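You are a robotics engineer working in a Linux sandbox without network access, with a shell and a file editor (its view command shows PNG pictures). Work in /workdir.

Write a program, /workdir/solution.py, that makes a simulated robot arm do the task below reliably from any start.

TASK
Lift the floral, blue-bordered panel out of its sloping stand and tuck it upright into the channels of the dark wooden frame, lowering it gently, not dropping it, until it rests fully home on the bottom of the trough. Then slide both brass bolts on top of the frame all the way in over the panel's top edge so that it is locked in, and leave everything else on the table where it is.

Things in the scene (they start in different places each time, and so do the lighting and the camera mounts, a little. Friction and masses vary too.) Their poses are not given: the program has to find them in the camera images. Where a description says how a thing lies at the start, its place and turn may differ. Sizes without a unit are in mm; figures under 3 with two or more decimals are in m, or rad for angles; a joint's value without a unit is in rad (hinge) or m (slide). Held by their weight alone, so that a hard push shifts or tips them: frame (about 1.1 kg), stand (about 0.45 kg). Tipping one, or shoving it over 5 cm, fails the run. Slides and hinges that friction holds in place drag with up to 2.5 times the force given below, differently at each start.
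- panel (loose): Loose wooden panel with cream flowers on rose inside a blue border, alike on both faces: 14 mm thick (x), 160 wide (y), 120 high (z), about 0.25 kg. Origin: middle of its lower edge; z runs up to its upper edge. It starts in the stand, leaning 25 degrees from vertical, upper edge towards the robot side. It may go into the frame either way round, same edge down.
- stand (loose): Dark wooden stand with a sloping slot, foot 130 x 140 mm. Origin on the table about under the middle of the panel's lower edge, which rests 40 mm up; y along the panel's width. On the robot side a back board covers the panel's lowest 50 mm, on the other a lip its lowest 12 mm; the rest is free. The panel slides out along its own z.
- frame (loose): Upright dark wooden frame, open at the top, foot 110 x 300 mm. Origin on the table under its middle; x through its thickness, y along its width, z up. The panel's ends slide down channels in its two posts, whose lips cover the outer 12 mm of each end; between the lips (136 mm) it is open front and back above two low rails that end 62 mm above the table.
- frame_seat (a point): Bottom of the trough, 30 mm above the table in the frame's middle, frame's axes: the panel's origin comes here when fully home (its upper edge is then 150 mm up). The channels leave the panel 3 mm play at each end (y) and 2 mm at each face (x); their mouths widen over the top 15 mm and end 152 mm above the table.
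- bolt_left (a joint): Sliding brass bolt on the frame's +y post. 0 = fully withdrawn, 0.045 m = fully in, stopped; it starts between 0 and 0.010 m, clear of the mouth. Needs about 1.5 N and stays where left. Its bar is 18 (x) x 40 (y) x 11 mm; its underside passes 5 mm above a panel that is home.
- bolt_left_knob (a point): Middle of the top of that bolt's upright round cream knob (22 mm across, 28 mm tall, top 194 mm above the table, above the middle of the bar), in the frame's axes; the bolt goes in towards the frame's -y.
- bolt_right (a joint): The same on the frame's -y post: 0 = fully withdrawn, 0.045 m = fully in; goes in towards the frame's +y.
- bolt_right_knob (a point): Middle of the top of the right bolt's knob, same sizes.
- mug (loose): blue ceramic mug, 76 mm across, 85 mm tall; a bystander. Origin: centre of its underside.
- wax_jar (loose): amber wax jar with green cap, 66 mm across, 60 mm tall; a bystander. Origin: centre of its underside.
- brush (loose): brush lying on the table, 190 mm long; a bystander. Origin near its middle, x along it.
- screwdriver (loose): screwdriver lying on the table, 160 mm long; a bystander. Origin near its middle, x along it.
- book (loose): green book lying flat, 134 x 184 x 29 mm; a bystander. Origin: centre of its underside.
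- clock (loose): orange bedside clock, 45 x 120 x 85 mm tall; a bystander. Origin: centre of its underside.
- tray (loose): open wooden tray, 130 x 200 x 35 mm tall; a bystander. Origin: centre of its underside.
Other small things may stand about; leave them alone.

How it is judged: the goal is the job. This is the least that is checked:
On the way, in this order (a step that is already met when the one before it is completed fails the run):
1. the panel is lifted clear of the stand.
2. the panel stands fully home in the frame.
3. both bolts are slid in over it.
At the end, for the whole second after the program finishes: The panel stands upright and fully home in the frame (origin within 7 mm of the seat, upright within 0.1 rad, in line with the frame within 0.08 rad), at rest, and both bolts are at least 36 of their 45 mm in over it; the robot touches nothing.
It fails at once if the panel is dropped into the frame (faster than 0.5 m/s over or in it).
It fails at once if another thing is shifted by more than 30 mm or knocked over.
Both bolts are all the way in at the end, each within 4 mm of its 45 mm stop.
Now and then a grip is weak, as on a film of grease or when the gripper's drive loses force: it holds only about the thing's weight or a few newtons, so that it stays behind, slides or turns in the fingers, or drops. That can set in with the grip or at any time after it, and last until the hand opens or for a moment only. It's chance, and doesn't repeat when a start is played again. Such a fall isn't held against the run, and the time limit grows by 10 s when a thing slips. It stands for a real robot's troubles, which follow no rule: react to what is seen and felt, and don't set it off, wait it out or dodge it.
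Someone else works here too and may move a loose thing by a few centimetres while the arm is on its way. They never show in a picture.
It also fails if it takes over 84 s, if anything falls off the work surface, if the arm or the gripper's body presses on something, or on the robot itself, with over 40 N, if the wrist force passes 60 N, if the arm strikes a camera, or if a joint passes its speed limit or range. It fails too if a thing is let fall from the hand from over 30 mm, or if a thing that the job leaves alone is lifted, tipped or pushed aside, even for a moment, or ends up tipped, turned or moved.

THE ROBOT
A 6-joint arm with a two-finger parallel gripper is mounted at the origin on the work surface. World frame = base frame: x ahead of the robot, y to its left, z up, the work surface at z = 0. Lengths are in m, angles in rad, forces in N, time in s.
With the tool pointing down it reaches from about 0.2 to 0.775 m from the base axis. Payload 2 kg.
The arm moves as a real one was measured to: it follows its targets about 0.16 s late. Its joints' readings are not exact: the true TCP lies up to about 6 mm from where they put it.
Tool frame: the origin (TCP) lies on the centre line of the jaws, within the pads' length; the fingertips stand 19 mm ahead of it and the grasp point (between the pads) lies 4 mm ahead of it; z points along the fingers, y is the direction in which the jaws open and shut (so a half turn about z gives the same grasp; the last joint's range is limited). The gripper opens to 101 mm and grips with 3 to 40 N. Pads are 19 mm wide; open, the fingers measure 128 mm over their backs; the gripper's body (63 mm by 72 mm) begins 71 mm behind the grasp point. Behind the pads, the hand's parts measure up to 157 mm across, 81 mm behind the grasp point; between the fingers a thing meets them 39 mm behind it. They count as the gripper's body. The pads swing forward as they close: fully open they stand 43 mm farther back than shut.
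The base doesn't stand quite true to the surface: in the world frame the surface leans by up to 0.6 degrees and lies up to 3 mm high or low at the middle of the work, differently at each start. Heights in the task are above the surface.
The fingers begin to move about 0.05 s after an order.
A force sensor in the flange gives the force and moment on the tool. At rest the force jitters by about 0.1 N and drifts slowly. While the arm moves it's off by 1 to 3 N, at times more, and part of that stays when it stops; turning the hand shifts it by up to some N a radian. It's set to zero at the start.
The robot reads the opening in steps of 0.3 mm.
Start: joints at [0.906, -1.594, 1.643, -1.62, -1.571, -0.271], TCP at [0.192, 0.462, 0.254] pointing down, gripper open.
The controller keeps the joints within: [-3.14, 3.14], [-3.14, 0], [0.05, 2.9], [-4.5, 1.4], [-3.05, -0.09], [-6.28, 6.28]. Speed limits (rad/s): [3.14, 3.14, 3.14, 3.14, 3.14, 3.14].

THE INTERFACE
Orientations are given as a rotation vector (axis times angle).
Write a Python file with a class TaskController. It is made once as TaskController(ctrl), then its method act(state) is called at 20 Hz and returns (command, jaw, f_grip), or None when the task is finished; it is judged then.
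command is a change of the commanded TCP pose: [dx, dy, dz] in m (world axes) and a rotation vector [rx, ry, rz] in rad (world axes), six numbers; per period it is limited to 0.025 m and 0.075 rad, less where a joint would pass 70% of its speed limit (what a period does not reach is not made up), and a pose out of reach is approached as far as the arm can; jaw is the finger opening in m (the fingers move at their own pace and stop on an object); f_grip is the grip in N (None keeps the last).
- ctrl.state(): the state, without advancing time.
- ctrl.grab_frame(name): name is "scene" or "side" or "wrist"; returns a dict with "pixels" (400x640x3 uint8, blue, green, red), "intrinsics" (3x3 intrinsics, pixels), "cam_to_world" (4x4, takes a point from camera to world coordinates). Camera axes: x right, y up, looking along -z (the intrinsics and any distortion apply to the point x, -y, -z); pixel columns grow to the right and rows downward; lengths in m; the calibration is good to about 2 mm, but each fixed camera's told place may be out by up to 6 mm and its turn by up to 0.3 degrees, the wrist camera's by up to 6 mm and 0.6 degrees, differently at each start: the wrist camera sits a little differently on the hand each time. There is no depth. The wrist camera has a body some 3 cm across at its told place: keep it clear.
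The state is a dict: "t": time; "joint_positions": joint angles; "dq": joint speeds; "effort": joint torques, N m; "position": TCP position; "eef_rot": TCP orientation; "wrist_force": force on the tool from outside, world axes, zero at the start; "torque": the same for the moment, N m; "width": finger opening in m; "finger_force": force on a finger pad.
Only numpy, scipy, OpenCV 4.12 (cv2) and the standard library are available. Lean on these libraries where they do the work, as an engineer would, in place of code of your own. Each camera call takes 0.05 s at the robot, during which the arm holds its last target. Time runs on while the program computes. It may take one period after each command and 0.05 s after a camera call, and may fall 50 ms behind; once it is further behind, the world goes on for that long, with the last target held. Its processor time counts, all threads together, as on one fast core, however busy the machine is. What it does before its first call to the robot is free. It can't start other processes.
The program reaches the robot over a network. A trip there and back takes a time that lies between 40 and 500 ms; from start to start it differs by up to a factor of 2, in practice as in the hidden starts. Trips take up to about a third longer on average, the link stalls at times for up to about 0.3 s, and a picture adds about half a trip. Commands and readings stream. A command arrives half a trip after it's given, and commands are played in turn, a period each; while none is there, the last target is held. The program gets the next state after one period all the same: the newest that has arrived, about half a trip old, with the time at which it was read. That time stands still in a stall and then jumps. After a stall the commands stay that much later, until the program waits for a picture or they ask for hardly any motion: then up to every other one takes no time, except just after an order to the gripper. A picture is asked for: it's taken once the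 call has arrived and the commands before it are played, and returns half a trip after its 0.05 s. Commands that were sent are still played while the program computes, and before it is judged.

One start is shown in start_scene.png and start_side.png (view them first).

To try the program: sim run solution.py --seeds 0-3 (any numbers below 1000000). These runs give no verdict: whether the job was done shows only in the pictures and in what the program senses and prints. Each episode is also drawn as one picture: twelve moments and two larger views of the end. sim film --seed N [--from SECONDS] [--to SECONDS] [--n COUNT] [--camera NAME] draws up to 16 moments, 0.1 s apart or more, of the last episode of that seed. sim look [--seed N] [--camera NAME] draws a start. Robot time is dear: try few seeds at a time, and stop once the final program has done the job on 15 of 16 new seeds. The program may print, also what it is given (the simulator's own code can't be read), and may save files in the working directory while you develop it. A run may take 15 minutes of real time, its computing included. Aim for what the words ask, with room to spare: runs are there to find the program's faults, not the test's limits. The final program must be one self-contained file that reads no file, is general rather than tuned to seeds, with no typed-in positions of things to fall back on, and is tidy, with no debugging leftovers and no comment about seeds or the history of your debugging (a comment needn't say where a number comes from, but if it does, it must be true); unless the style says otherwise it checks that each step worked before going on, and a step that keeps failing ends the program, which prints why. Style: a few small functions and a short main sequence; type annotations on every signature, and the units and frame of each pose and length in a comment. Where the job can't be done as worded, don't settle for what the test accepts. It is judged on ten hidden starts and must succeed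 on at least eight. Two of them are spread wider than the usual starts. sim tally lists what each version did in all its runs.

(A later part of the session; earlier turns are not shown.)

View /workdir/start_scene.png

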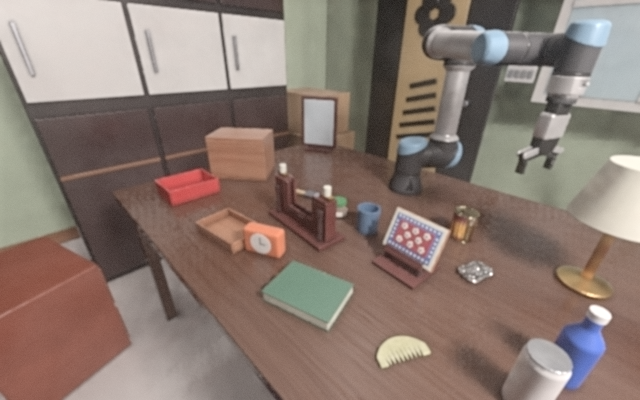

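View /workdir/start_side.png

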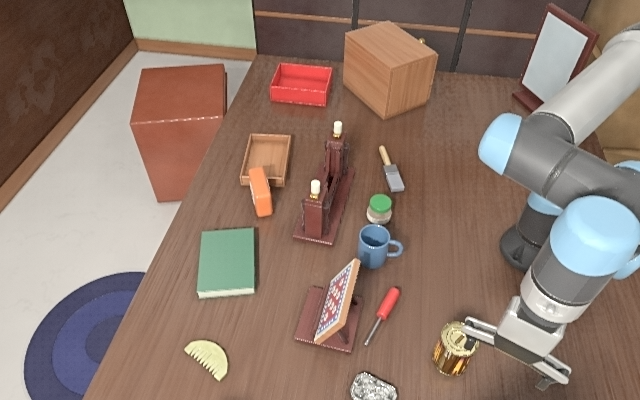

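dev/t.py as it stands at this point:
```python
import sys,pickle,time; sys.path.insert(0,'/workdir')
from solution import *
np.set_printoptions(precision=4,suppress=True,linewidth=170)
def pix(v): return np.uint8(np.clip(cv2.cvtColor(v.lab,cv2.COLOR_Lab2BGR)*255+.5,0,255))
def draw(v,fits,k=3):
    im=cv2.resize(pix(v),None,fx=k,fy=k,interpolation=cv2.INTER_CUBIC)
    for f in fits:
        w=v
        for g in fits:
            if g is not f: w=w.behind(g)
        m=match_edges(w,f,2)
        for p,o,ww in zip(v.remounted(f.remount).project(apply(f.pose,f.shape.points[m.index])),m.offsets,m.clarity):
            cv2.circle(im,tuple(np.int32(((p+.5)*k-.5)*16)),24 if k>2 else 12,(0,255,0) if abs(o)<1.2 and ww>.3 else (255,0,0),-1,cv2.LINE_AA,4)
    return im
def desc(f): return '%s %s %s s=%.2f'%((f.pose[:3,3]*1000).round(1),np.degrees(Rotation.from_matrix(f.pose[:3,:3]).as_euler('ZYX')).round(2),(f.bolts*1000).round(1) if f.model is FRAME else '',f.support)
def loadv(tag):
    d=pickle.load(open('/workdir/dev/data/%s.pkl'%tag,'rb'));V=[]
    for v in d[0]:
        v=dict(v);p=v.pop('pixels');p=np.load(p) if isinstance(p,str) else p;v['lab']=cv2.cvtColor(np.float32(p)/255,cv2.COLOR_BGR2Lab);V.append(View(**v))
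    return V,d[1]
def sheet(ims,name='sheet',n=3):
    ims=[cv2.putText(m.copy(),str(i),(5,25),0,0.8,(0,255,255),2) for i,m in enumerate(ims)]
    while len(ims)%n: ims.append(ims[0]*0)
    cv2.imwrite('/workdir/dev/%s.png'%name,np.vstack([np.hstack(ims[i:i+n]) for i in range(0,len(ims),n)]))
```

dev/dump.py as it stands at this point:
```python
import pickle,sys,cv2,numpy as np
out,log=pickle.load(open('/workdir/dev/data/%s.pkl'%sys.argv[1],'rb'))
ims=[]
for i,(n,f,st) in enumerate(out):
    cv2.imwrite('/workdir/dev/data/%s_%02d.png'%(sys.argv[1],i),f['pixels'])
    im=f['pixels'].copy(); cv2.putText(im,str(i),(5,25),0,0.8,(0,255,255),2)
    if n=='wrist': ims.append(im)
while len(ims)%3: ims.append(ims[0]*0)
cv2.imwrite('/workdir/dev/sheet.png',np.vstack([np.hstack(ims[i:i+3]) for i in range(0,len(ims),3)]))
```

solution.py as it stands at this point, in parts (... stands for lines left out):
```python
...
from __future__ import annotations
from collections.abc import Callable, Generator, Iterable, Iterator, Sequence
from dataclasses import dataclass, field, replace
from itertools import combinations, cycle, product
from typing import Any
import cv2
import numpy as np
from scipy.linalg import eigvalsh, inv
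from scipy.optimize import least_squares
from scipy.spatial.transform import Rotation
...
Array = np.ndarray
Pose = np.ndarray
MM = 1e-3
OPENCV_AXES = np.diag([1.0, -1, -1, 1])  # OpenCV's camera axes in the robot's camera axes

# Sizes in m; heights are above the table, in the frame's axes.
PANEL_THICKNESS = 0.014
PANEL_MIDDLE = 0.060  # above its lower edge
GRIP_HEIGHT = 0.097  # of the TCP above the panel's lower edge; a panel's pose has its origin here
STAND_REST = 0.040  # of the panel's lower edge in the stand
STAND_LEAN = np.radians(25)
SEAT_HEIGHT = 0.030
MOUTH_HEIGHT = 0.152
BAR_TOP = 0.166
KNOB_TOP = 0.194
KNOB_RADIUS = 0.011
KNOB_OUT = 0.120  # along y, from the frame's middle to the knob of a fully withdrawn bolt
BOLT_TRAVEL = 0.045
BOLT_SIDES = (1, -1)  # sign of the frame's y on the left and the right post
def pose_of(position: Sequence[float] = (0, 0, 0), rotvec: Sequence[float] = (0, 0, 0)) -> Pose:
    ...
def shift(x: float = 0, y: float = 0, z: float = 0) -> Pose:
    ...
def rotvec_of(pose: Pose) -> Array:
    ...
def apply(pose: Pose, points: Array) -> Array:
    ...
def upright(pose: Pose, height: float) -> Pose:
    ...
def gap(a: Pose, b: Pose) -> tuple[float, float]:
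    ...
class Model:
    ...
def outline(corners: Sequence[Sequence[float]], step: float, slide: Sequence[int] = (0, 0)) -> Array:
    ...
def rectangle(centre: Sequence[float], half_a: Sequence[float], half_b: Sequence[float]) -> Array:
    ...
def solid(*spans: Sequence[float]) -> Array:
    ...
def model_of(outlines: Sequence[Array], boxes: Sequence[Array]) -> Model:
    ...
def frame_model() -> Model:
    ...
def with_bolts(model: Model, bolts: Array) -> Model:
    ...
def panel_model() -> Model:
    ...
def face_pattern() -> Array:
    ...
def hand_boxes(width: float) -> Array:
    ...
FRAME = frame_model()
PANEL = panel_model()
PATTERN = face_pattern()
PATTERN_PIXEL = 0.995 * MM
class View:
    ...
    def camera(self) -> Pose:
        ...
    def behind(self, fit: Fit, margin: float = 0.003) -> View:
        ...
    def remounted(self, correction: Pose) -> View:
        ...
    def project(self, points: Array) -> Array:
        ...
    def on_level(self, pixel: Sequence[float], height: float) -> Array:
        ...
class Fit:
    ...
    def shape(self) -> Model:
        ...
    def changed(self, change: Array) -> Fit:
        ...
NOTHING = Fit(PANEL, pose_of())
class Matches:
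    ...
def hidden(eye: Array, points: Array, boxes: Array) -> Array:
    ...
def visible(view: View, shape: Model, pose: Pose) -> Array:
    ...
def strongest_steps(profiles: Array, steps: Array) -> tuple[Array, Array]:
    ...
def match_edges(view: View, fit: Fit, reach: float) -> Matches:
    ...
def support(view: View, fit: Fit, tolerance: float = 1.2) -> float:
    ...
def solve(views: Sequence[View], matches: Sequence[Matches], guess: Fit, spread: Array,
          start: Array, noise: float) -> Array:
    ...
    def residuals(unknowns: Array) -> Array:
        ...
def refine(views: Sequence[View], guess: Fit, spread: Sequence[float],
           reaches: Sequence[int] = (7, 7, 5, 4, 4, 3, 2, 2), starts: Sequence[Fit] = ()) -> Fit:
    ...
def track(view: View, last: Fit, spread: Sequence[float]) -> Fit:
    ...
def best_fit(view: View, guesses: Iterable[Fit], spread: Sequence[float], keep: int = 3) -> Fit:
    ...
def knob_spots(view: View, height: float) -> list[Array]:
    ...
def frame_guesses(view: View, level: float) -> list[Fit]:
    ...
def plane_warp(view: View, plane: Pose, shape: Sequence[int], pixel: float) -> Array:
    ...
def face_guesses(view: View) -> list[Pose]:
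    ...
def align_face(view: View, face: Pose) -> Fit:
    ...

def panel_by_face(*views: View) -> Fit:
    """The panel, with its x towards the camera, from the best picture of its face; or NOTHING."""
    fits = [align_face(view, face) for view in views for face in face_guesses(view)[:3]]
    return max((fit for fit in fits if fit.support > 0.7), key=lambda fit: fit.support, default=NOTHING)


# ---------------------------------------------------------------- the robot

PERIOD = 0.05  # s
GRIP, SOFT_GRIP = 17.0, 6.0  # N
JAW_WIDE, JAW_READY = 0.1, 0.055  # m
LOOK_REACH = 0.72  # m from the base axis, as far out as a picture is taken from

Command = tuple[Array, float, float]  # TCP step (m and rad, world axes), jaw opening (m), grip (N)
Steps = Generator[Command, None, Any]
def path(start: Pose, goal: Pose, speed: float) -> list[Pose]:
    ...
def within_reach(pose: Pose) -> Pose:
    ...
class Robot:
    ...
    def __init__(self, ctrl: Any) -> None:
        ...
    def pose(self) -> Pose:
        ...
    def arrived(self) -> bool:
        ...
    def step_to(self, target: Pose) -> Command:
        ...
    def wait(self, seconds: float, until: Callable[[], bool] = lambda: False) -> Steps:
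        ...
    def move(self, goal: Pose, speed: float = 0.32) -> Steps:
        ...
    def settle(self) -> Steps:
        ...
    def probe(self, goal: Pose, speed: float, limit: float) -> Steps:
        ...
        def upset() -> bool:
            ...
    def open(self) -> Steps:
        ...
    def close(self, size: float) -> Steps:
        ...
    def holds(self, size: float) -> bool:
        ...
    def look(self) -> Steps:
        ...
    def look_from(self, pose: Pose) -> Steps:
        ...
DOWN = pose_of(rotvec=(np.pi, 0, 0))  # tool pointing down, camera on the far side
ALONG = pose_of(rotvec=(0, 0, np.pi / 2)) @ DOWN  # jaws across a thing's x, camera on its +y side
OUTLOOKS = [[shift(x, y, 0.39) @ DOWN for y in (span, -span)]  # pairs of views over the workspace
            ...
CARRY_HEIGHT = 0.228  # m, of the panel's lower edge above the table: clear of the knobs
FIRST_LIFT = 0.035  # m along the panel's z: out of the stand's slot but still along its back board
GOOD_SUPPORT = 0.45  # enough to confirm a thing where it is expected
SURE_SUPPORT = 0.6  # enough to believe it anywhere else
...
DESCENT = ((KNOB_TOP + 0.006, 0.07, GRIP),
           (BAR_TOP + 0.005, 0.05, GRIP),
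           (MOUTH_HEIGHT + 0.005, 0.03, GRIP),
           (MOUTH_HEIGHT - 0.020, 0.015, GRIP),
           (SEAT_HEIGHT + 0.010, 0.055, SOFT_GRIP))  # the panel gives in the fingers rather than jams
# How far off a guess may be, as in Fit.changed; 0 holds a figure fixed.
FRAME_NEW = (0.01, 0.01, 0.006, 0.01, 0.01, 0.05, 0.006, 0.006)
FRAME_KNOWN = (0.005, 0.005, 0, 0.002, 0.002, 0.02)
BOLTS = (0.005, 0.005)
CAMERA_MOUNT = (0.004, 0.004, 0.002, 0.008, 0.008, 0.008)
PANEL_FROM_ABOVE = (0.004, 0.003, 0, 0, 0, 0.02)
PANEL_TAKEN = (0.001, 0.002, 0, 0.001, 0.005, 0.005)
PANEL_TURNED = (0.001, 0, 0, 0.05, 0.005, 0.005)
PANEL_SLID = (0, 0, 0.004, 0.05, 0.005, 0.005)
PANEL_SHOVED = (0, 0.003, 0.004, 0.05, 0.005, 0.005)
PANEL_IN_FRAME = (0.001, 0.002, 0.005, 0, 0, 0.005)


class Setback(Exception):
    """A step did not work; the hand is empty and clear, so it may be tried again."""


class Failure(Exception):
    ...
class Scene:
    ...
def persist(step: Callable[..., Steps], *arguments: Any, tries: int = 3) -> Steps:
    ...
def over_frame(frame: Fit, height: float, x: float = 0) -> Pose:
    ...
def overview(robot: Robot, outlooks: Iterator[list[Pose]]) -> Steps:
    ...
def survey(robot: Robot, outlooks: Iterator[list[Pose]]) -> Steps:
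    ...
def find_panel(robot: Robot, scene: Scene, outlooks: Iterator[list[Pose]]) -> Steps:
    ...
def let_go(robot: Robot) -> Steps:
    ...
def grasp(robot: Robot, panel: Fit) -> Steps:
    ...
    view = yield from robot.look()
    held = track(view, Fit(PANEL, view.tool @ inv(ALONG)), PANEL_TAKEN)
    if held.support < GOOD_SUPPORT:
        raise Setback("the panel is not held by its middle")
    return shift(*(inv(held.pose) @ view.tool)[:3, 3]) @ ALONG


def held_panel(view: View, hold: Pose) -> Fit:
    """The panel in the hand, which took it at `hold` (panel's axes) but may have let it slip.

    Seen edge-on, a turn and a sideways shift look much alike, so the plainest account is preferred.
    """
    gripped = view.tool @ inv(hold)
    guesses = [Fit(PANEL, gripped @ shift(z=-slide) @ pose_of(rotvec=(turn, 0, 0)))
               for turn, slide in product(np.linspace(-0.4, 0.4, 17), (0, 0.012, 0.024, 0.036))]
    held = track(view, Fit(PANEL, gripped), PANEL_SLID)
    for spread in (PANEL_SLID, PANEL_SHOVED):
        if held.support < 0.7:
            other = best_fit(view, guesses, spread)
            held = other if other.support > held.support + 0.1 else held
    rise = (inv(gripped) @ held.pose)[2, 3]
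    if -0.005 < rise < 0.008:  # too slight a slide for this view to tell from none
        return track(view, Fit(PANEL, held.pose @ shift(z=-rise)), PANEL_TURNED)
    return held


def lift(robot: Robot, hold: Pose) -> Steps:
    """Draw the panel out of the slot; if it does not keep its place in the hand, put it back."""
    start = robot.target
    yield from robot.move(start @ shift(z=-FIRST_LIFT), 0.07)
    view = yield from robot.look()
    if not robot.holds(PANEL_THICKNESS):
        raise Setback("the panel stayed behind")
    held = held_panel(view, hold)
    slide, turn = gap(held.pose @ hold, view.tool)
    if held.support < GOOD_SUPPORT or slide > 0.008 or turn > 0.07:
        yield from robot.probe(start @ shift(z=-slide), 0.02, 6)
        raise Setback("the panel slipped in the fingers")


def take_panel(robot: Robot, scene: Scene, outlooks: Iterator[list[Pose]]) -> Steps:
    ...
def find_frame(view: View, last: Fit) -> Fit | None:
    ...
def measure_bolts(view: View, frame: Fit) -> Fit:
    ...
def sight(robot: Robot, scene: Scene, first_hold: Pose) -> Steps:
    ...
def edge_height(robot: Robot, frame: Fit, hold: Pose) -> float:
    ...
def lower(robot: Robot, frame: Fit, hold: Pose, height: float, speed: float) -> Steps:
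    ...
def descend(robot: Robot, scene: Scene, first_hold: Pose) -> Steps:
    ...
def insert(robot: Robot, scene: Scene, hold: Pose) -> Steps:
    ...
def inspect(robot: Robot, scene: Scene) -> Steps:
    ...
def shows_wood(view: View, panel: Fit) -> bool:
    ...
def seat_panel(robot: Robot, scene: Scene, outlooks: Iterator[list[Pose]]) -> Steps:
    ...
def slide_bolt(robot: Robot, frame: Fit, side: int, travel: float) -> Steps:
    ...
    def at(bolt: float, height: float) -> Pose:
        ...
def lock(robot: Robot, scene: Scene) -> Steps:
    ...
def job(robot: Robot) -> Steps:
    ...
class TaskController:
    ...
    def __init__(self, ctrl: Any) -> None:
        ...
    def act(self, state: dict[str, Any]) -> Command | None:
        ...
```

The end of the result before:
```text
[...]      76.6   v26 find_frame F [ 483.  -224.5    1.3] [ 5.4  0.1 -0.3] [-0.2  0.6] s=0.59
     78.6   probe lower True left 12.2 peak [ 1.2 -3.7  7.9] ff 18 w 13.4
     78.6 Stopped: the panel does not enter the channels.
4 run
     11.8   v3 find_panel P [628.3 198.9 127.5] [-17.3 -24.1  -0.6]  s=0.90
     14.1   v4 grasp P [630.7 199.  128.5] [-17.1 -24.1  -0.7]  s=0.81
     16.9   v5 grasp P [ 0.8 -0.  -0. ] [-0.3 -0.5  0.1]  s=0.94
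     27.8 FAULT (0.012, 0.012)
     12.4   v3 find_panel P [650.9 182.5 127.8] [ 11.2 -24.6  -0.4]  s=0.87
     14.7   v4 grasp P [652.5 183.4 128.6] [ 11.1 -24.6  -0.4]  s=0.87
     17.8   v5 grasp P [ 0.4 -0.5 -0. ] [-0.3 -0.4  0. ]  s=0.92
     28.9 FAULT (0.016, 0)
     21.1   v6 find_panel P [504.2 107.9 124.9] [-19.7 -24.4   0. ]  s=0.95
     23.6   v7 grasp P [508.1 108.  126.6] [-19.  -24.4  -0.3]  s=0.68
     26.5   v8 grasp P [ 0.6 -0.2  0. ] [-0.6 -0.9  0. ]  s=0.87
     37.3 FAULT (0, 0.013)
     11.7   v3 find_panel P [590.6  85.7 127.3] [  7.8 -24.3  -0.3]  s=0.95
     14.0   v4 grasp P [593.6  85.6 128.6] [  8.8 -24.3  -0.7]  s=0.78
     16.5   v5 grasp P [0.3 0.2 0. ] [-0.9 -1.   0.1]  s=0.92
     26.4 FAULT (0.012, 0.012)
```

```bash
cd /workdir/dev; python3 - <<'E'
from t import *
ims=[]
for tag,js in (('2d30',(13,14,15,16,18)),('356e',(10,11,12,13,17)),('356e',(23,26)),('379e',(10,12)),('2145',(10,12)),('342f',(10,14))):
    V,L=loadv(tag)
    for j in js:
        m=cv2.resize(pix(V[j])[:330,210:350],None,fx=1.5,fy=1.5,interpolation=cv2.INTER_CUBIC);cv2.putText(m,'%s:%d'%(tag,j),(50,22),0,.6,(0,255,255),2);ims.append(m)
sheet(ims,n=9)
E
```

View /workdir/dev/sheet.png

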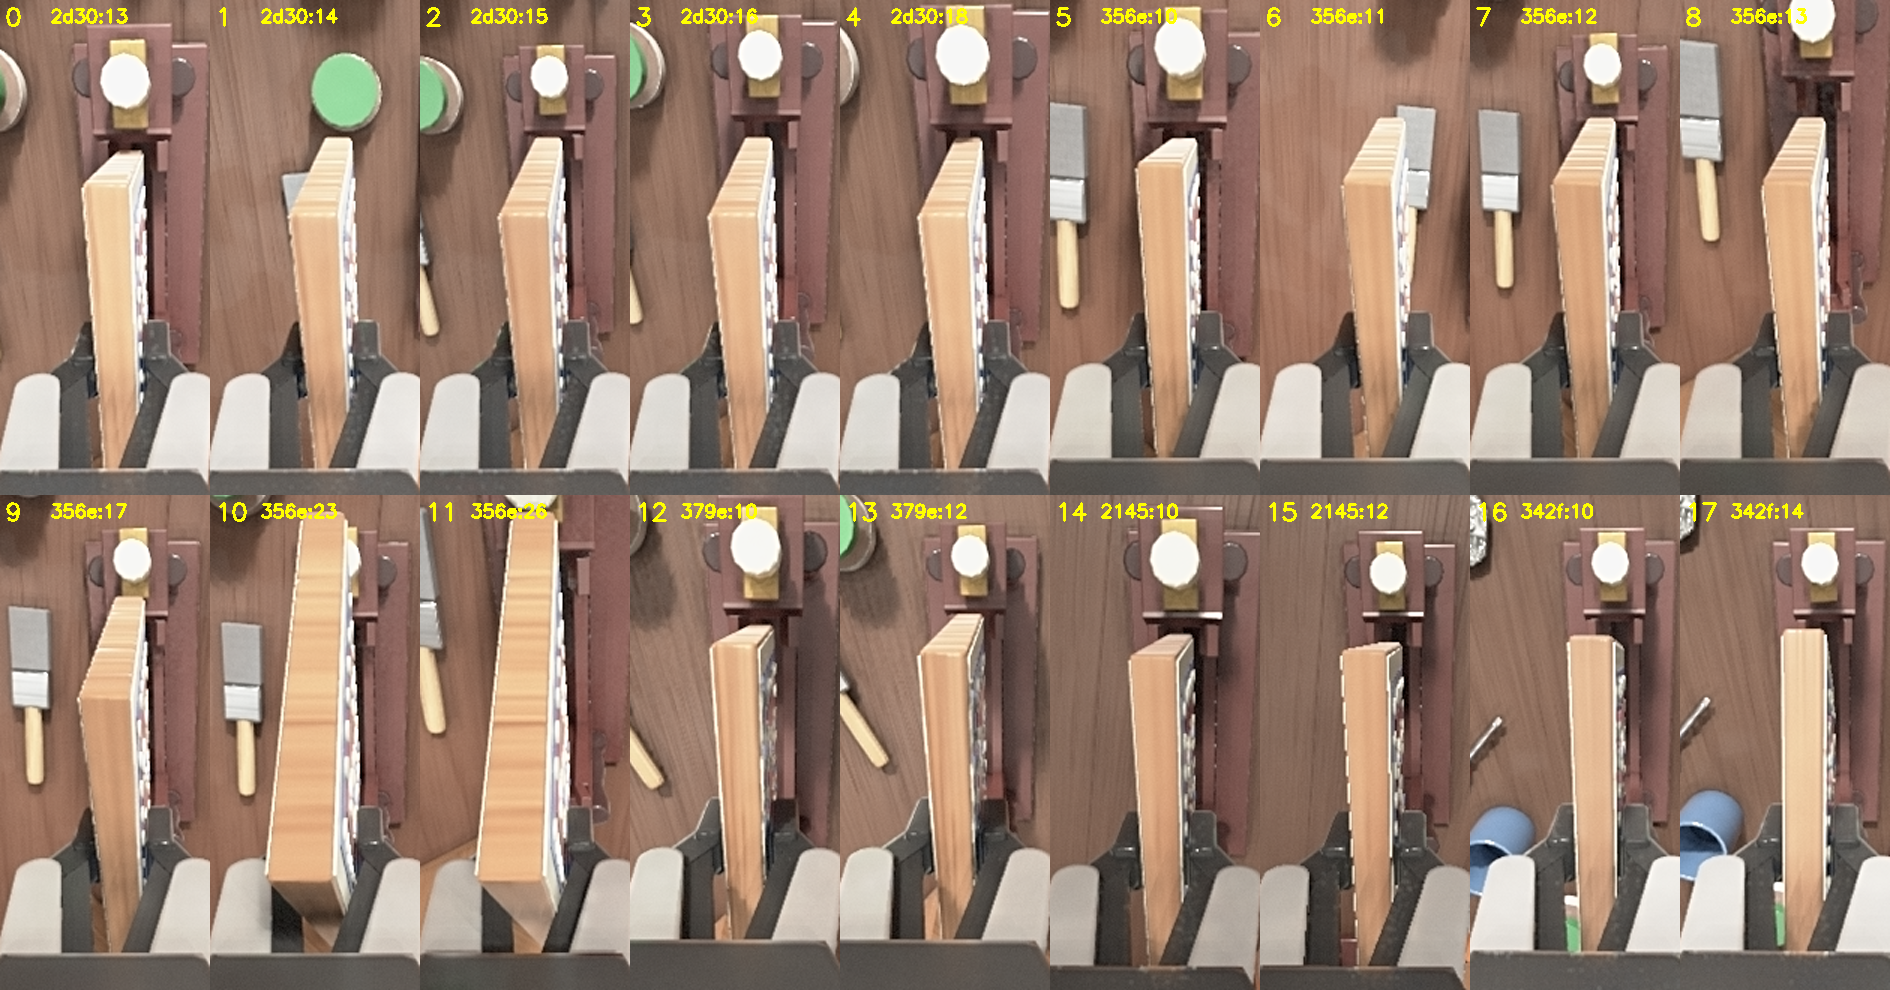

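```bash
cd /workdir/dev; cat > t22.py <<'E'
from t import *
import solution as S
from multiprocessing import Pool
def holdof(tag):
    d=pickle.load(open('/workdir/dev/data/%s.pkl'%tag,'rb'));V,L=loadv(tag)
    hv=sorted({x[0] for x in d[2] if x[5]=='held_panel'});v=V[hv[0]-1]
    h=track(v,Fit(PANEL,v.tool@inv(ALONG)),PANEL_TAKEN);return V,hv,shift(*(inv(h.pose)@v.tool)[:3,3])@ALONG,d
CASES=(('2d30',(13,14,15,16,18)),('356e',(10,11,12,13,17)),('356e',(23,26)),('379e',(10,12)),('2145',(10,12)),('342f',(10,14)))
T=np.linspace(-.4,.6,101);Z=np.linspace(-.03,.012,22)
def one(a):
    tag,j=a;V,hv,hold,d=holdof(tag);v=V[j];G=v.tool@inv(hold)
    M=np.array([[support(v,Fit(PANEL,G@shift(z=z-.008)@pose_of(rotvec=(t,0,0))@shift(z=.008)),1.5) for t in T] for z in Z[::-1]])
    im=cv2.applyColorMap(np.uint8(cv2.resize(M,None,fx=6,fy=7,interpolation=0).clip(0,1)*255),cv2.COLORMAP_JET)
    cv2.line(im,(243,0),(243,200),(255,255,255));cv2.line(im,(0,45),(606,45),(255,255,255));cv2.putText(im,'%s:%d'%a,(50,145),0,.6,(255,255,255),2);return im
if __name__=='__main__':
    with Pool(4) as P: sheet(P.map(one,[(t,j) for t,js in CASES for j in js]))
E
OPENBLAS_NUM_THREADS=1 python3 t22.py
```

View /workdir/dev/sheet.png

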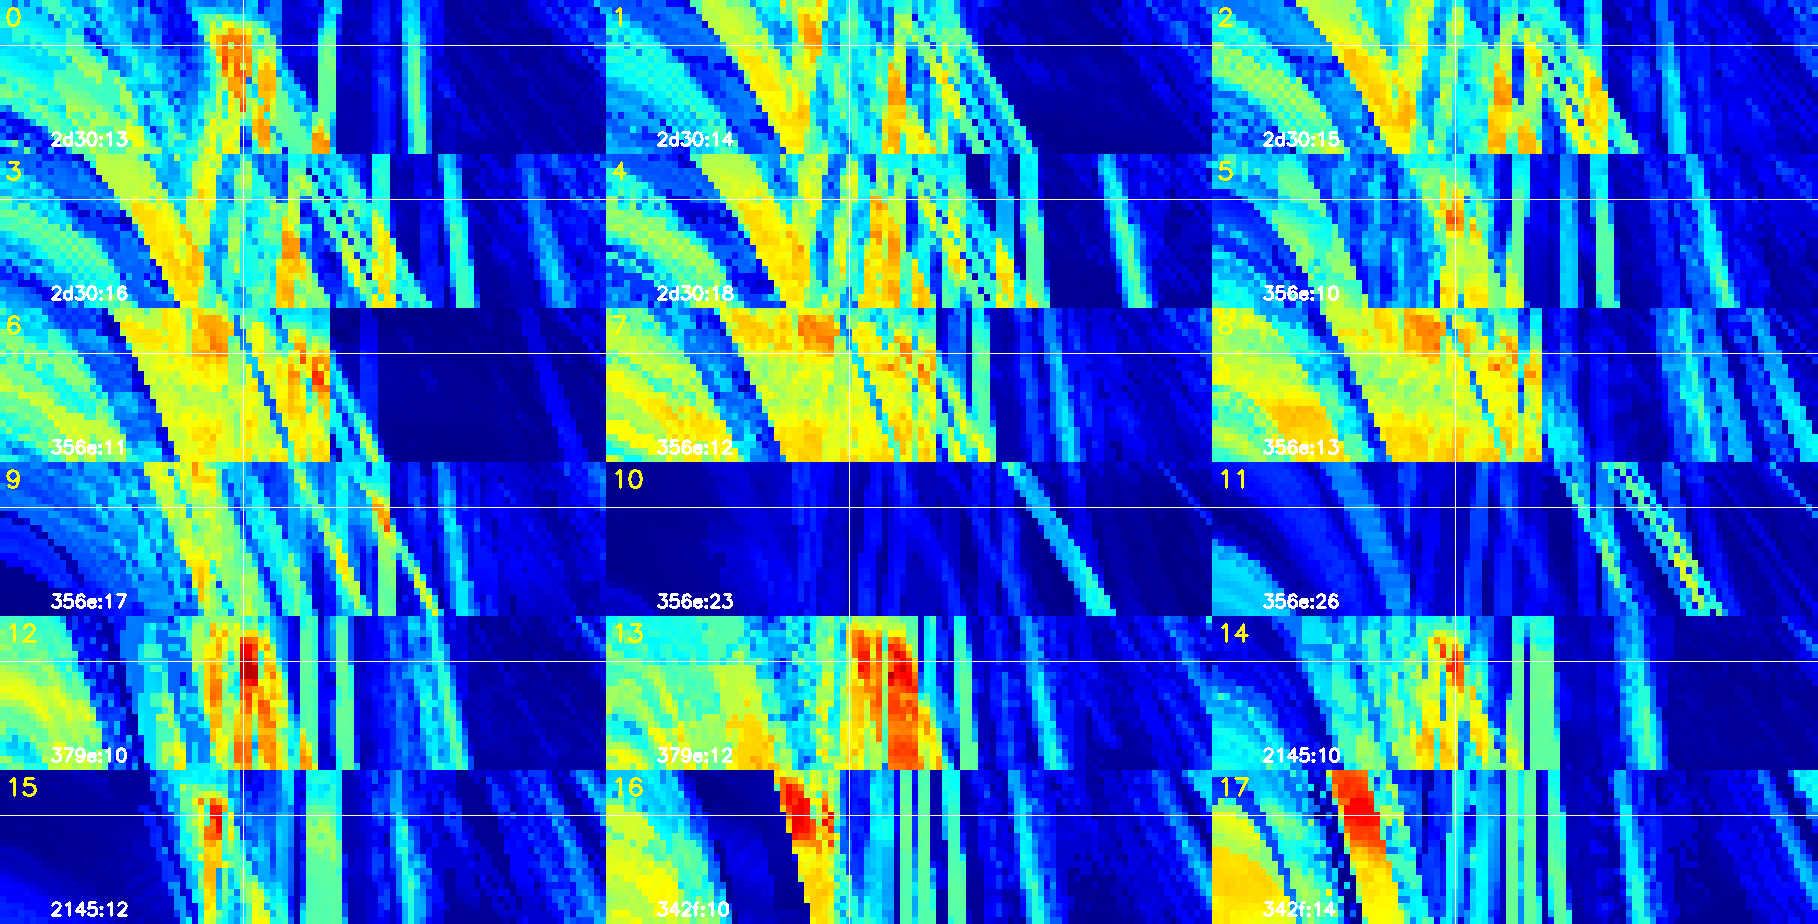

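```bash
cd /workdir/dev; cat > t23.py <<'E'
from t22 import *
def overlap(view,wood,pose):
    top,bot=.023,-.097
    cover=np.zeros(wood.shape,np.uint8)
    for quad in (rectangle((0,0,top),(.007,0,0),(0,.08,0)),rectangle((0,.08,-.037),(.007,0,0),(0,0,.06))):
        cv2.fillConvexPoly(cover,np.int32(view.project(apply(pose,quad))*16),1,shift=4)
    return cv2.sumElems(cv2.bitwise_and(wood,wood,mask=cover))[0]
def one(a):
    tag,j=a;V,hv,hold,d=holdof(tag);v=V[j];G=v.tool@inv(hold)
    L,a_,b=cv2.split(v.lab);wood=np.clip((b-a_-4)/3,-1,1)[:230].copy();wood[L[:230]<45]=-1
    M=np.array([[overlap(v,wood,G@shift(z=z-.008)@pose_of(rotvec=(t,0,0))@shift(z=.008)) for t in T] for z in Z[::-1]])
    i,k=np.unravel_index(M.argmax(),M.shape);k0=M[6].argmax()
    im=cv2.applyColorMap(np.uint8(cv2.resize(1+(M-M.max())/400,None,fx=6,fy=7,interpolation=0).clip(0,1)*255),cv2.COLORMAP_JET)
    cv2.line(im,(243,0),(243,200),(255,255,255));cv2.line(im,(0,45),(606,45),(255,255,255));cv2.putText(im,'%s:%d t%.1f z%.0f  t0 %.1f'%(*a,np.degrees(T[k]),Z[::-1][i]*1000,np.degrees(T[k0])),(50,145),0,.6,(255,255,255),2)
    im[:,-100:]=cv2.resize(np.uint8(wood[:,210:350]*127+128),(100,154))[...,None];return im
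if __name__=='__main__':
    with Pool(4) as P: sheet(P.map(one,[(t,j) for t,js in CASES for j in js]))
E
OPENBLAS_NUM_THREADS=1 python3 t23.py
```

View /workdir/dev/sheet.png

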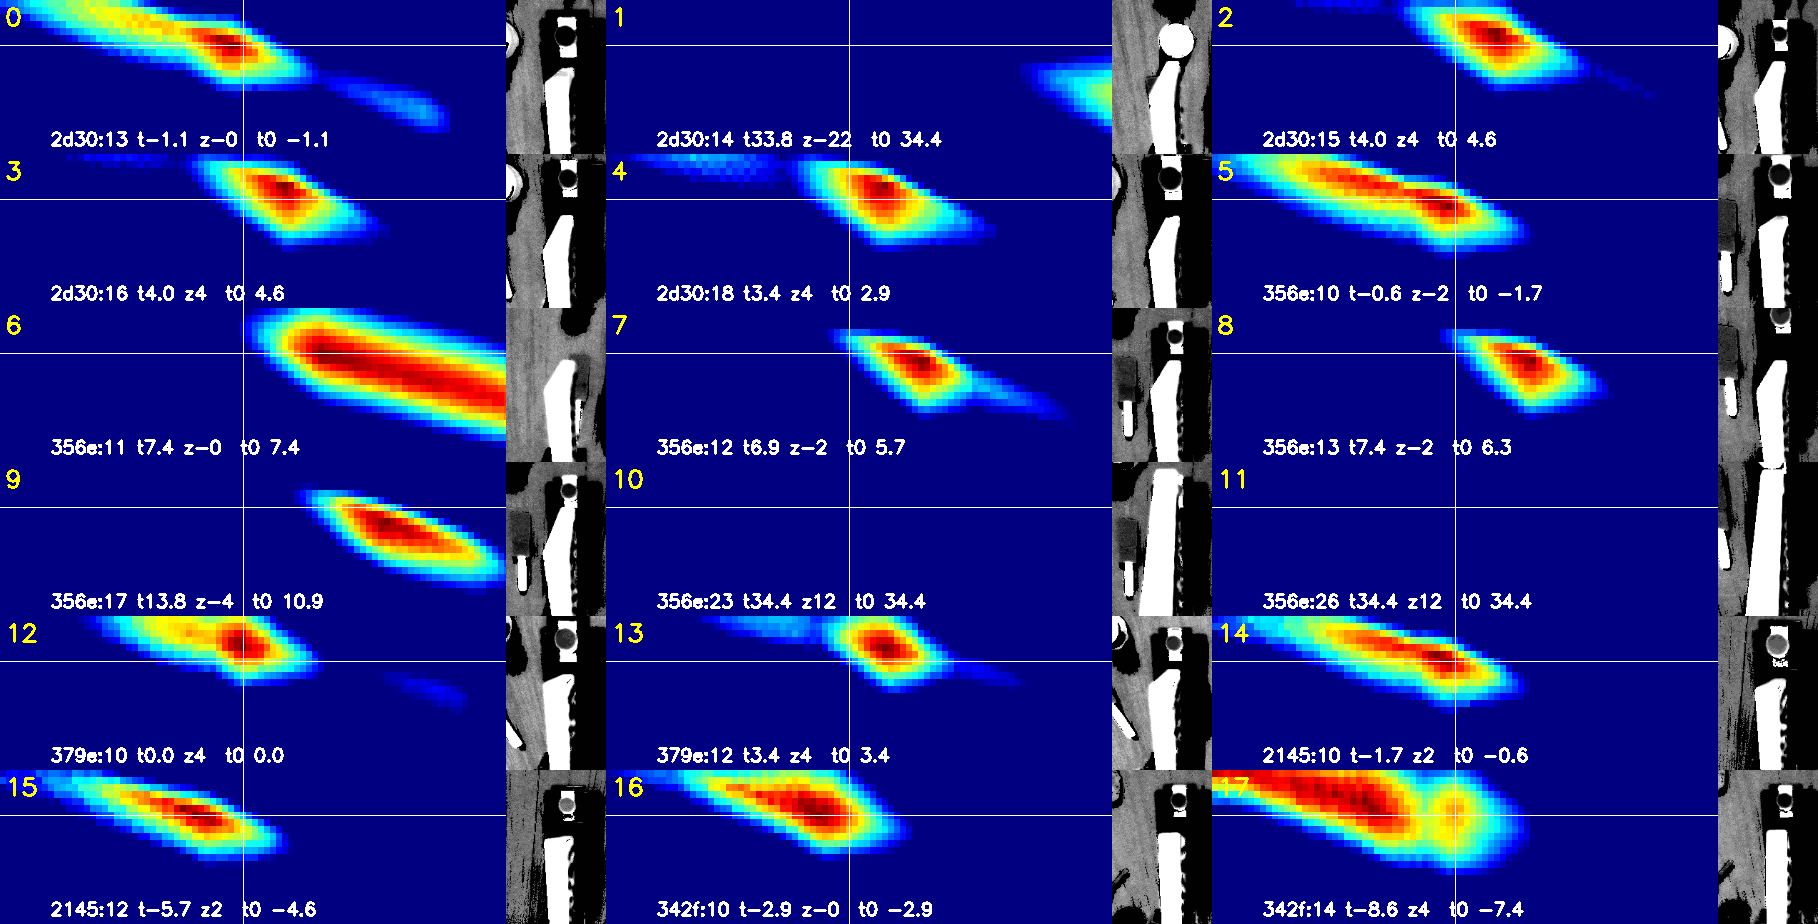

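```bash
cd /workdir && cp solution.py dev/v4b.py && python3 - <<'E'
s=open('solution.py').read()
def rep(a,b,n=1):
    global s
    assert s.count(a)==n,(a,s.count(a))
    s=s.replace(a,b)
a=s.index("def held_panel(");b=s.index("def lift(")
s=s[:a]+'''def held_panel(view: View, hold: Pose) -> Fit:
    """The panel in the hand, which took it at `hold` (panel's axes) but may have let it slip."""
    def slipped(turn: float, slide: float) -> Pose:
        pivot = shift(z=-0.008)  # between the pads
        return view.tool @ inv(hold) @ shift(z=-slide) @ pivot @ pose_of(rotvec=(turn, 0, 0)) @ inv(pivot)

    wood = woodiness(view)
    turn, slide = max(product(np.linspace(-0.36, 0.36, 49), np.linspace(-0.008, 0.036, 12)),
                      key=lambda slip: rim_overlap(view, wood, slipped(*slip)))
    # The view cannot tell a slight slip from none.
    guess = slipped(turn if abs(turn) > 0.04 else 0, slide if slide > 0.005 else 0)
    return refine([view], Fit(PANEL, guess), PANEL_HELD, (3, 2, 2))


'''+s[b:]
a=s.index("PANEL_TURNED = ");b=s.index("PANEL_IN_FRAME =")
s=s[:a]+"PANEL_HELD = (0.001, 0, 0, 0.02, 0.005, 0.005)\n"+s[b:]
rep('''# ---------------------------------------------------------------- the robot
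''','''def woodiness(view: View) -> Array:
    """For each pixel, from -1 to 1, how much it looks like the light wood of the panel's rim."""
    light, red, yellow = cv2.split(view.lab)
    return np.clip(np.minimum.reduce([(yellow - red - 6) / 3, red / 3 + 1, (light - 45) / 5]), -1, 1)


def rim_overlap(view: View, wood: Array, panel: Pose) -> float:
    """Sum of woodiness over the upper edge and the +y end of a panel, so far as they face the camera."""
    faces = [rectangle((0, 0, PANEL_TOP), (0.007, 0, 0), (0, 0.08, 0))]
    if (inv(panel) @ view.camera)[1, 3] > 0.08:
        faces.append(rectangle((0, 0.08, PANEL_TOP - PANEL_MIDDLE), (0.007, 0, 0), (0, 0, PANEL_MIDDLE)))
    covered = np.zeros(wood.shape, np.uint8)
    for face in faces:
        cv2.fillConvexPoly(covered, np.int32(16 * view.project(apply(panel, face))), 1, shift=4)
    return cv2.mean(wood, covered)[0] * cv2.countNonZero(covered)


# ---------------------------------------------------------------- the robot
''')
rep("STAND_REST =","PANEL_TOP = 2 * PANEL_MIDDLE - GRIP_HEIGHT  # above that origin\nSTAND_REST =")
open('solution.py','w').write(s)
E
cd dev; cat > t24.py <<'E'
from t import *
import re,solution as S
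from multiprocessing import Pool
def one(tag):
  try:
    d=pickle.load(open('/workdir/dev/data/%s.pkl'%tag,'rb'));V,L=loadv(tag);s=tag;t=0
    hv=sorted({x[0] for x in d[2] if x[5]=='held_panel'});F=None
    for j in sorted(set(hv+[x[0] for x in d[2] if x[5]=='grasp' and x[0]+1 in hv])):
        v=replace(V[j],screens=((V[j].tool,hand_boxes(.0134)),));G=v.tool@inv(ALONG)
        F=[Fit(FRAME,x[2],x[3]) for x in d[2] if x[1]=='F' and x[0]<=j][-1]
        if j not in hv: h=track(v,Fit(PANEL,G),PANEL_TAKEN);hold=shift(*(inv(h.pose)@v.tool)[:3,3])@ALONG;s+=' *'
        else: t=time.process_time();h=held_panel(v.behind(F,.001),hold);t=time.process_time()-t
        D=inv(G)@h.pose;s+=' [%s%.1f %.2f]'%('z%.0f '%(D[2,3]*1000) if abs(D[2,3])>.002 else '',np.degrees(rotvec_of(D))[0],h.support)
    return s+' t%.2f'%t
  except Exception as e: return tag+repr(e)
if __name__=='__main__':
    tags=sys.argv[1:] or re.findall(r'tag (\w+)',open('runs.log').read())[-30:]
    with Pool(4) as P: print('\n'.join(P.map(one,tags)))
E
OPENBLAS_NUM_THREADS=1 python3 t24.py
```

```text
058b * [0.3 0.89] [0.6 0.91] [2.5 0.21] t0.14
74c4 * [-0.0 0.93] [z-36 0.1 0.89] * [-0.0 0.82] [z-25 20.5 0.02] [z-16 17.1 0.40] t0.13
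677c * [0.3 0.94] [0.4 0.94] [0.5 0.95] [0.5 0.95] t0.15
fcbd * [0.1 0.88] [0.3 0.88] [0.4 0.89] [0.3 0.90] [0.3 0.85] [0.4 0.91] [0.3 0.89] t0.13
498f * [0.3 0.89] [0.6 0.91] [0.6 0.89] [0.5 0.86] t0.15
31c5 * [0.1 0.92] [z-12 9.0 0.04] [0.3 0.75] [0.3 0.66] [0.4 0.85] [0.3 0.75] [0.3 0.71] t0.14
984b * [0.1 0.95] [0.4 0.95] [z-12 13.4 0.36] [z-16 17.3 0.11] t0.15
70c1UnpicklingError('pickle data was truncated')
d240 * [0.2 0.91] [0.5 0.93] [0.6 0.87] [0.6 0.87] t0.13
73aa * [0.1 0.92] [0.3 0.93] [0.3 0.95] [0.3 0.94] [2.1 0.29] [0.3 0.95] [0.3 0.94] t0.14
89db * [0.0 0.87] [z-12 7.9 0.04] [0.0 0.73] [-0.0 0.82] [0.0 0.67] [0.0 0.77] [0.1 0.65] t0.13
8aee * [0.0 0.83] [0.3 0.90] [0.4 0.91] [0.4 0.91] t0.13
6736 * [0.0 0.90] [z-8 0.0 0.90] [z-25 20.2 0.36] [z-25 21.4 0.05] t0.14
dfa3 * [0.0 0.88] [0.2 0.88] [0.4 0.86] [0.3 0.89] [0.4 0.76] [0.4 0.95] [0.4 0.91] t0.15
f5a1 * [-0.0 0.78] [-0.1 0.79] [-0.0 0.89] [-0.1 0.89] t0.14
486b * [0.1 0.89] [z-12 9.3 0.04] [0.4 0.86] [0.4 0.88] t0.16
5db0 * [0.1 0.90] [1.8 0.23] [0.4 0.95] [0.4 0.91] t0.15
db88 * [0.0 0.88] [0.2 0.72] [z-16 14.9 0.36] [z-8 3.2 0.40] t0.15
029c * [0.2 0.95] [0.5 0.95] [z-16 17.4 0.30] [z-17 20.1 0.30] t0.16
753f * [0.0 0.84] [1.9 0.25] [0.2 0.84] [0.2 0.85] t0.15
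bc0a * [0.0 0.82] [z-8 0.0 0.81] [z-24 16.4 0.35] [z-29 22.6 0.04] t0.15
342f * [0.4 0.95] [1.4 0.71] [0.8 0.95] [0.8 0.94] [8.8 0.02] [-2.0 0.78] [-2.0 0.71] [z-8 7.8 0.03] [z-8 0.1 0.38] [z-8 0.1 0.47] t0.14
4a58 * [0.2 0.91] [1.0 0.66] [0.4 0.95] [0.4 0.90] [z-8 16.5 0.18] [0.4 0.95] [4.3 0.31] [0.4 0.95] [0.4 0.90] [2.5 0.52] [0.4 0.90] [0.4 0.85] [1.4 0.78] t0.14
2145 * [0.0 0.92] [0.1 0.91] [0.1 0.95] [0.1 0.95] [0.1 0.95] [0.1 0.94] [-2.4 0.89] [-2.6 0.88] [-2.6 0.88] [-2.6 0.88] [-2.6 0.88] [-2.7 0.89] [-1.7 0.71] t0.15
fb6e t0.00
d4fd t0.00
379e * [0.1 0.94] [z-8 7.4 0.05] [z-8 15.1 0.41] [z-8 13.9 0.25] [z-12 18.2 0.06] [z-12 19.2 0.05] [4.6 0.75] [z-8 15.2 0.17] [4.6 0.80] [z-13 19.6 0.20] [z-13 20.2 0.09] [z-13 20.8 0.06] [3.2 0.74] t0.15
acab * [0.0 0.92] [0.1 0.92] [0.3 0.92] [0.3 0.92] [0.3 0.92] [0.2 0.92] [0.2 0.80] [0.1 0.92] [0.1 0.92] [0.1 0.93] [0.1 0.93] [0.1 0.93] [1.2 0.89] t0.13
2d30 * [0.0 0.87] [0.1 0.88] [2.6 0.43] [2.6 0.40] [2.9 0.69] [z-16 16.8 0.10] [9.0 0.62] [z-8 17.5 0.14] [7.1 0.49] [z-12 19.8 0.07] [4.6 0.63] [7.1 0.74] [z-13 20.5 0.03] t0.15
356e * [0.1 0.92] [z-12 3.6 0.22] [0.3 0.89] [0.3 0.89] [0.3 0.89] [0.3 0.89] [7.6 0.82] [7.8 0.76] [7.6 0.67] [7.8 0.83] [z-12 19.0 0.33] [13.1 0.77] [z-8 17.0 0.19] [13.5 0.71] [z-8 19.1 0.32] [13.4 0.69] [20.0 0.72] [21.6 0.09] [21.2 0.10] [21.0 0.24] [21.1 0.19] [21.0 0.15] t0.13
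```

```bash
cd /workdir && python3 - <<'E'
s=open('solution.py').read()
a=s.index("def woodiness(");b=s.index("# ---------------------------------------------------------------- the robot")
s=s[:a]+'''def light_wood(view: View) -> Array:
    """Mask of the pixels with the colour of the panel's rim."""
    light, red, yellow = cv2.split(view.lab)
    return np.uint8((yellow - red > 6) & (red > -3) & (light > 45))


def rim_top_row(view: View, point: Array) -> int:
    """First picture row of the patch of light wood on which a world point (m) is seen."""
    wood = cv2.morphologyEx(light_wood(view), cv2.MORPH_OPEN, np.ones((1, 7), np.uint8))
    column, row = view.project(point[None])[0].astype(int)
    _, _, _, (_, top, _, _) = cv2.floodFill(wood, None, (column, row), 2)
    return top


'''+s[b:]
a=s.index("def held_panel(");b=s.index("def lift(")
s=s[:a]+'''def held_panel(view: View, hold: Pose) -> Fit:
    """The panel in the hand, which took it at `hold` (panel's axes) but may have let it slip.

    Seen edge-on, the wood's grain passes for the panel's corners, so a slip has to agree with
    how far the rim reaches in the picture as well.
    """
    gripped, pivot = view.tool @ inv(hold), shift(z=-0.008)  # the pivot is between the pads
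    top_row = rim_top_row(view, apply(gripped, np.array([0, 0.05, PANEL_TOP])))
    slips = [gripped @ shift(z=-slide) @ pivot @ pose_of(rotvec=(turn, 0, 0)) @ inv(pivot)
             for turn, slide in product(np.linspace(-0.36, 0.36, 49), (0, 0.009, 0.018, 0.027, 0.036))]
    guesses = [Fit(PANEL, pose) for pose in slips
               if abs(view.project(apply(pose, PANEL.points))[:, 1].min() - top_row) < 2]
    guesses.sort(key=lambda guess: -support(view, guess, 2))
    kept, *others = (refine([view], guess, PANEL_HELD, (3, 2, 2)) for guess in [Fit(PANEL, gripped), *guesses[:4]])
    slipped = max(others, key=lambda fit: fit.support, default=NOTHING)
    global DBG;DBG=(kept,slipped)
    return slipped if slipped.support > kept.support + 0.1 else kept


'''+s[b:]
open('solution.py','w').write(s)
E
cd dev; python3 - <<'E'
s=open('t24.py').read()
s=s.replace("D=inv(G)@h.pose;s+=","""for h in ([h] if j not in hv else S.DBG if S.DBG[1].support>S.DBG[0].support+.02 else S.DBG[:1]):
          D=inv(G)@h.pose;s+=('>' if j in hv and h is S.DBG[1] else ' ')+""").replace("' [%s%.1f","'[%s%.1f")
open('t24.py','w').write(s)
E
OPENBLAS_NUM_THREADS=1 python3 t24.py
```

```text
058b * [0.3 0.89] [0.6 0.91] [0.6 0.93] t0.16
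74c4 * [-0.0 0.93] [1.2 0.54]>[z-36 0.1 0.89] * [-0.0 0.82] [0.0 0.77] [0.2 0.87] t0.18
677c * [0.3 0.94] [0.4 0.94] [0.5 0.95] [0.5 0.95] t0.12
fcbd * [0.1 0.88] [0.3 0.88] [0.4 0.89] [0.3 0.90] [0.3 0.85] [0.4 0.91] [0.3 0.89] t0.16
498f * [0.3 0.89] [0.6 0.91] [0.6 0.89] [0.5 0.86] t0.16
31c5 * [0.1 0.92] [0.4 0.93] [0.3 0.75] [0.3 0.66]>[-2.2 0.71] [0.4 0.85] [0.3 0.75] [0.3 0.71]>[-2.1 0.76] t0.17
984b * [0.1 0.95] [0.4 0.95] [0.5 0.95] [0.5 0.95] t0.10
70c1UnpicklingError('pickle data was truncated')
d240 * [0.2 0.91] [0.5 0.93] [0.6 0.87] [0.6 0.87] t0.18
73aa * [0.1 0.92] [0.3 0.93] [0.3 0.95] [0.3 0.94] [0.3 0.93] [0.3 0.95] [0.3 0.94] t0.16
89db * [0.0 0.87] [-0.0 0.82]>[-0.0 0.91] [0.0 0.73] [-0.0 0.82] [0.0 0.67] [0.0 0.77] [0.1 0.65]>[-0.1 0.67] t0.15
8aee * [0.0 0.83] [0.3 0.90] [0.4 0.91] [0.4 0.91] t0.15
6736 * [0.0 0.90] [0.2 0.94] [0.2 0.90] [0.2 0.90] t0.15
dfa3 * [0.0 0.88] [0.2 0.88]>[0.4 0.91] [0.4 0.86] [0.3 0.89] [0.4 0.76]>[z-18 -0.3 0.81] [0.4 0.95] [0.4 0.91] t0.17
f5a1 * [-0.0 0.78] [-0.1 0.79] [-0.0 0.89] [-0.1 0.89] t0.15
486b * [0.1 0.89] [0.4 0.83] [0.4 0.86] [0.4 0.88] t0.17
5db0 * [0.1 0.90] [0.3 0.90] [0.4 0.95] [0.4 0.91] t0.17
db88 * [0.0 0.88] [0.2 0.72] [0.3 0.61] [0.3 0.61]>[z-18 -0.3 0.69] t0.15
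029c * [0.2 0.95] [0.5 0.95] [0.6 0.95] [0.6 0.95] t0.03
753f * [0.0 0.84] [0.3 0.83] [0.2 0.84] [0.2 0.85] t0.17
bc0a * [0.0 0.82] [0.1 0.81] [0.3 0.82]>[z-9 -0.3 0.85] [0.3 0.71] t0.18
342f * [0.4 0.95] [0.7 0.90] [0.8 0.95] [0.8 0.94] [-1.9 0.45]>[-5.1 0.84] [-1.8 0.52]>[-5.1 0.85] [-0.6 0.52]>[-5.2 0.85] [0.2 0.33]>[-8.9 0.86] [0.2 0.39]>[-9.9 0.87] [0.3 0.47]>[-9.4 0.89] t0.16
4a58 * [0.2 0.91] [0.5 0.90] [0.4 0.95] [0.4 0.90] [0.4 0.90] [0.4 0.95] [0.6 0.95] [0.4 0.95] [0.4 0.90] [0.5 0.90] [0.4 0.90] [0.4 0.85] [1.4 0.78] t0.03
2145 * [0.0 0.92] [0.1 0.91] [0.1 0.95] [0.1 0.95] [0.1 0.95] [0.1 0.94] [-2.4 0.89] [-1.6 0.28]>[-2.5 0.90] [-0.6 0.46]>[-2.6 0.88] [-1.0 0.54]>[-2.6 0.88] [-0.9 0.44]>[-2.6 0.88] [-0.4 0.29]>[-2.7 0.89] [-1.5 0.79] t0.03
fb6e t0.00
d4fd t0.00
379e * [0.1 0.94] [0.3 0.95] [0.4 0.95] [0.4 0.95] [0.4 0.95] [0.4 0.94] [0.2 0.51]>[z-18 4.6 0.81] [0.4 0.61]>[4.5 0.81] [0.3 0.51]>[z-18 4.6 0.86] [0.3 0.56]>[z-18 4.6 0.85] [0.4 0.63]>[z-18 4.6 0.85] [0.2 0.55]>[z-9 4.2 0.86] [-0.1 0.43] t0.03
acab * [0.0 0.92] [0.1 0.92] [0.3 0.92] [0.3 0.92] [0.3 0.92] [0.2 0.92] [0.2 0.80] [0.1 0.92] [0.1 0.92] [0.1 0.93] [0.1 0.93] [0.1 0.93] [1.2 0.89] t0.03
2d30 * [0.0 0.87] [0.1 0.88] [0.1 0.90] [0.1 0.89] [0.1 0.89] [0.1 0.89] [-0.0 0.39]>[z-9 4.5 0.72] [-0.1 0.44]>[z-18 4.3 0.71] [-0.1 0.42]>[z-18 4.8 0.75] [-0.1 0.38]>[z-18 4.3 0.72] [-0.1 0.45]>[z-18 4.2 0.74] [0.2 0.63] [2.6 0.03] t0.03
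356e * [0.1 0.92] [0.3 0.92] [0.3 0.89] [0.3 0.89] [0.3 0.89]>[0.3 0.94] [0.3 0.89]>[-0.0 0.92] [-0.6 0.53]>[7.6 0.82] [-0.7 0.52]>[z-9 7.6 0.83] [-0.3 0.60]>[z-9 7.6 0.77] [-0.7 0.55]>[7.8 0.82] [-0.7 0.55]>[7.8 0.83] [0.9 0.27]>[13.1 0.84] [1.0 0.32]>[z-10 20.3 0.43] [0.9 0.30]>[z-9 13.8 0.80] [1.0 0.34] [0.7 0.28]>[z-9 13.7 0.77] [-0.6 0.53] [-0.6 0.08] [-0.3 0.08] [-0.5 0.07] [-0.3 0.05] [-0.3 0.05] t0.03
```

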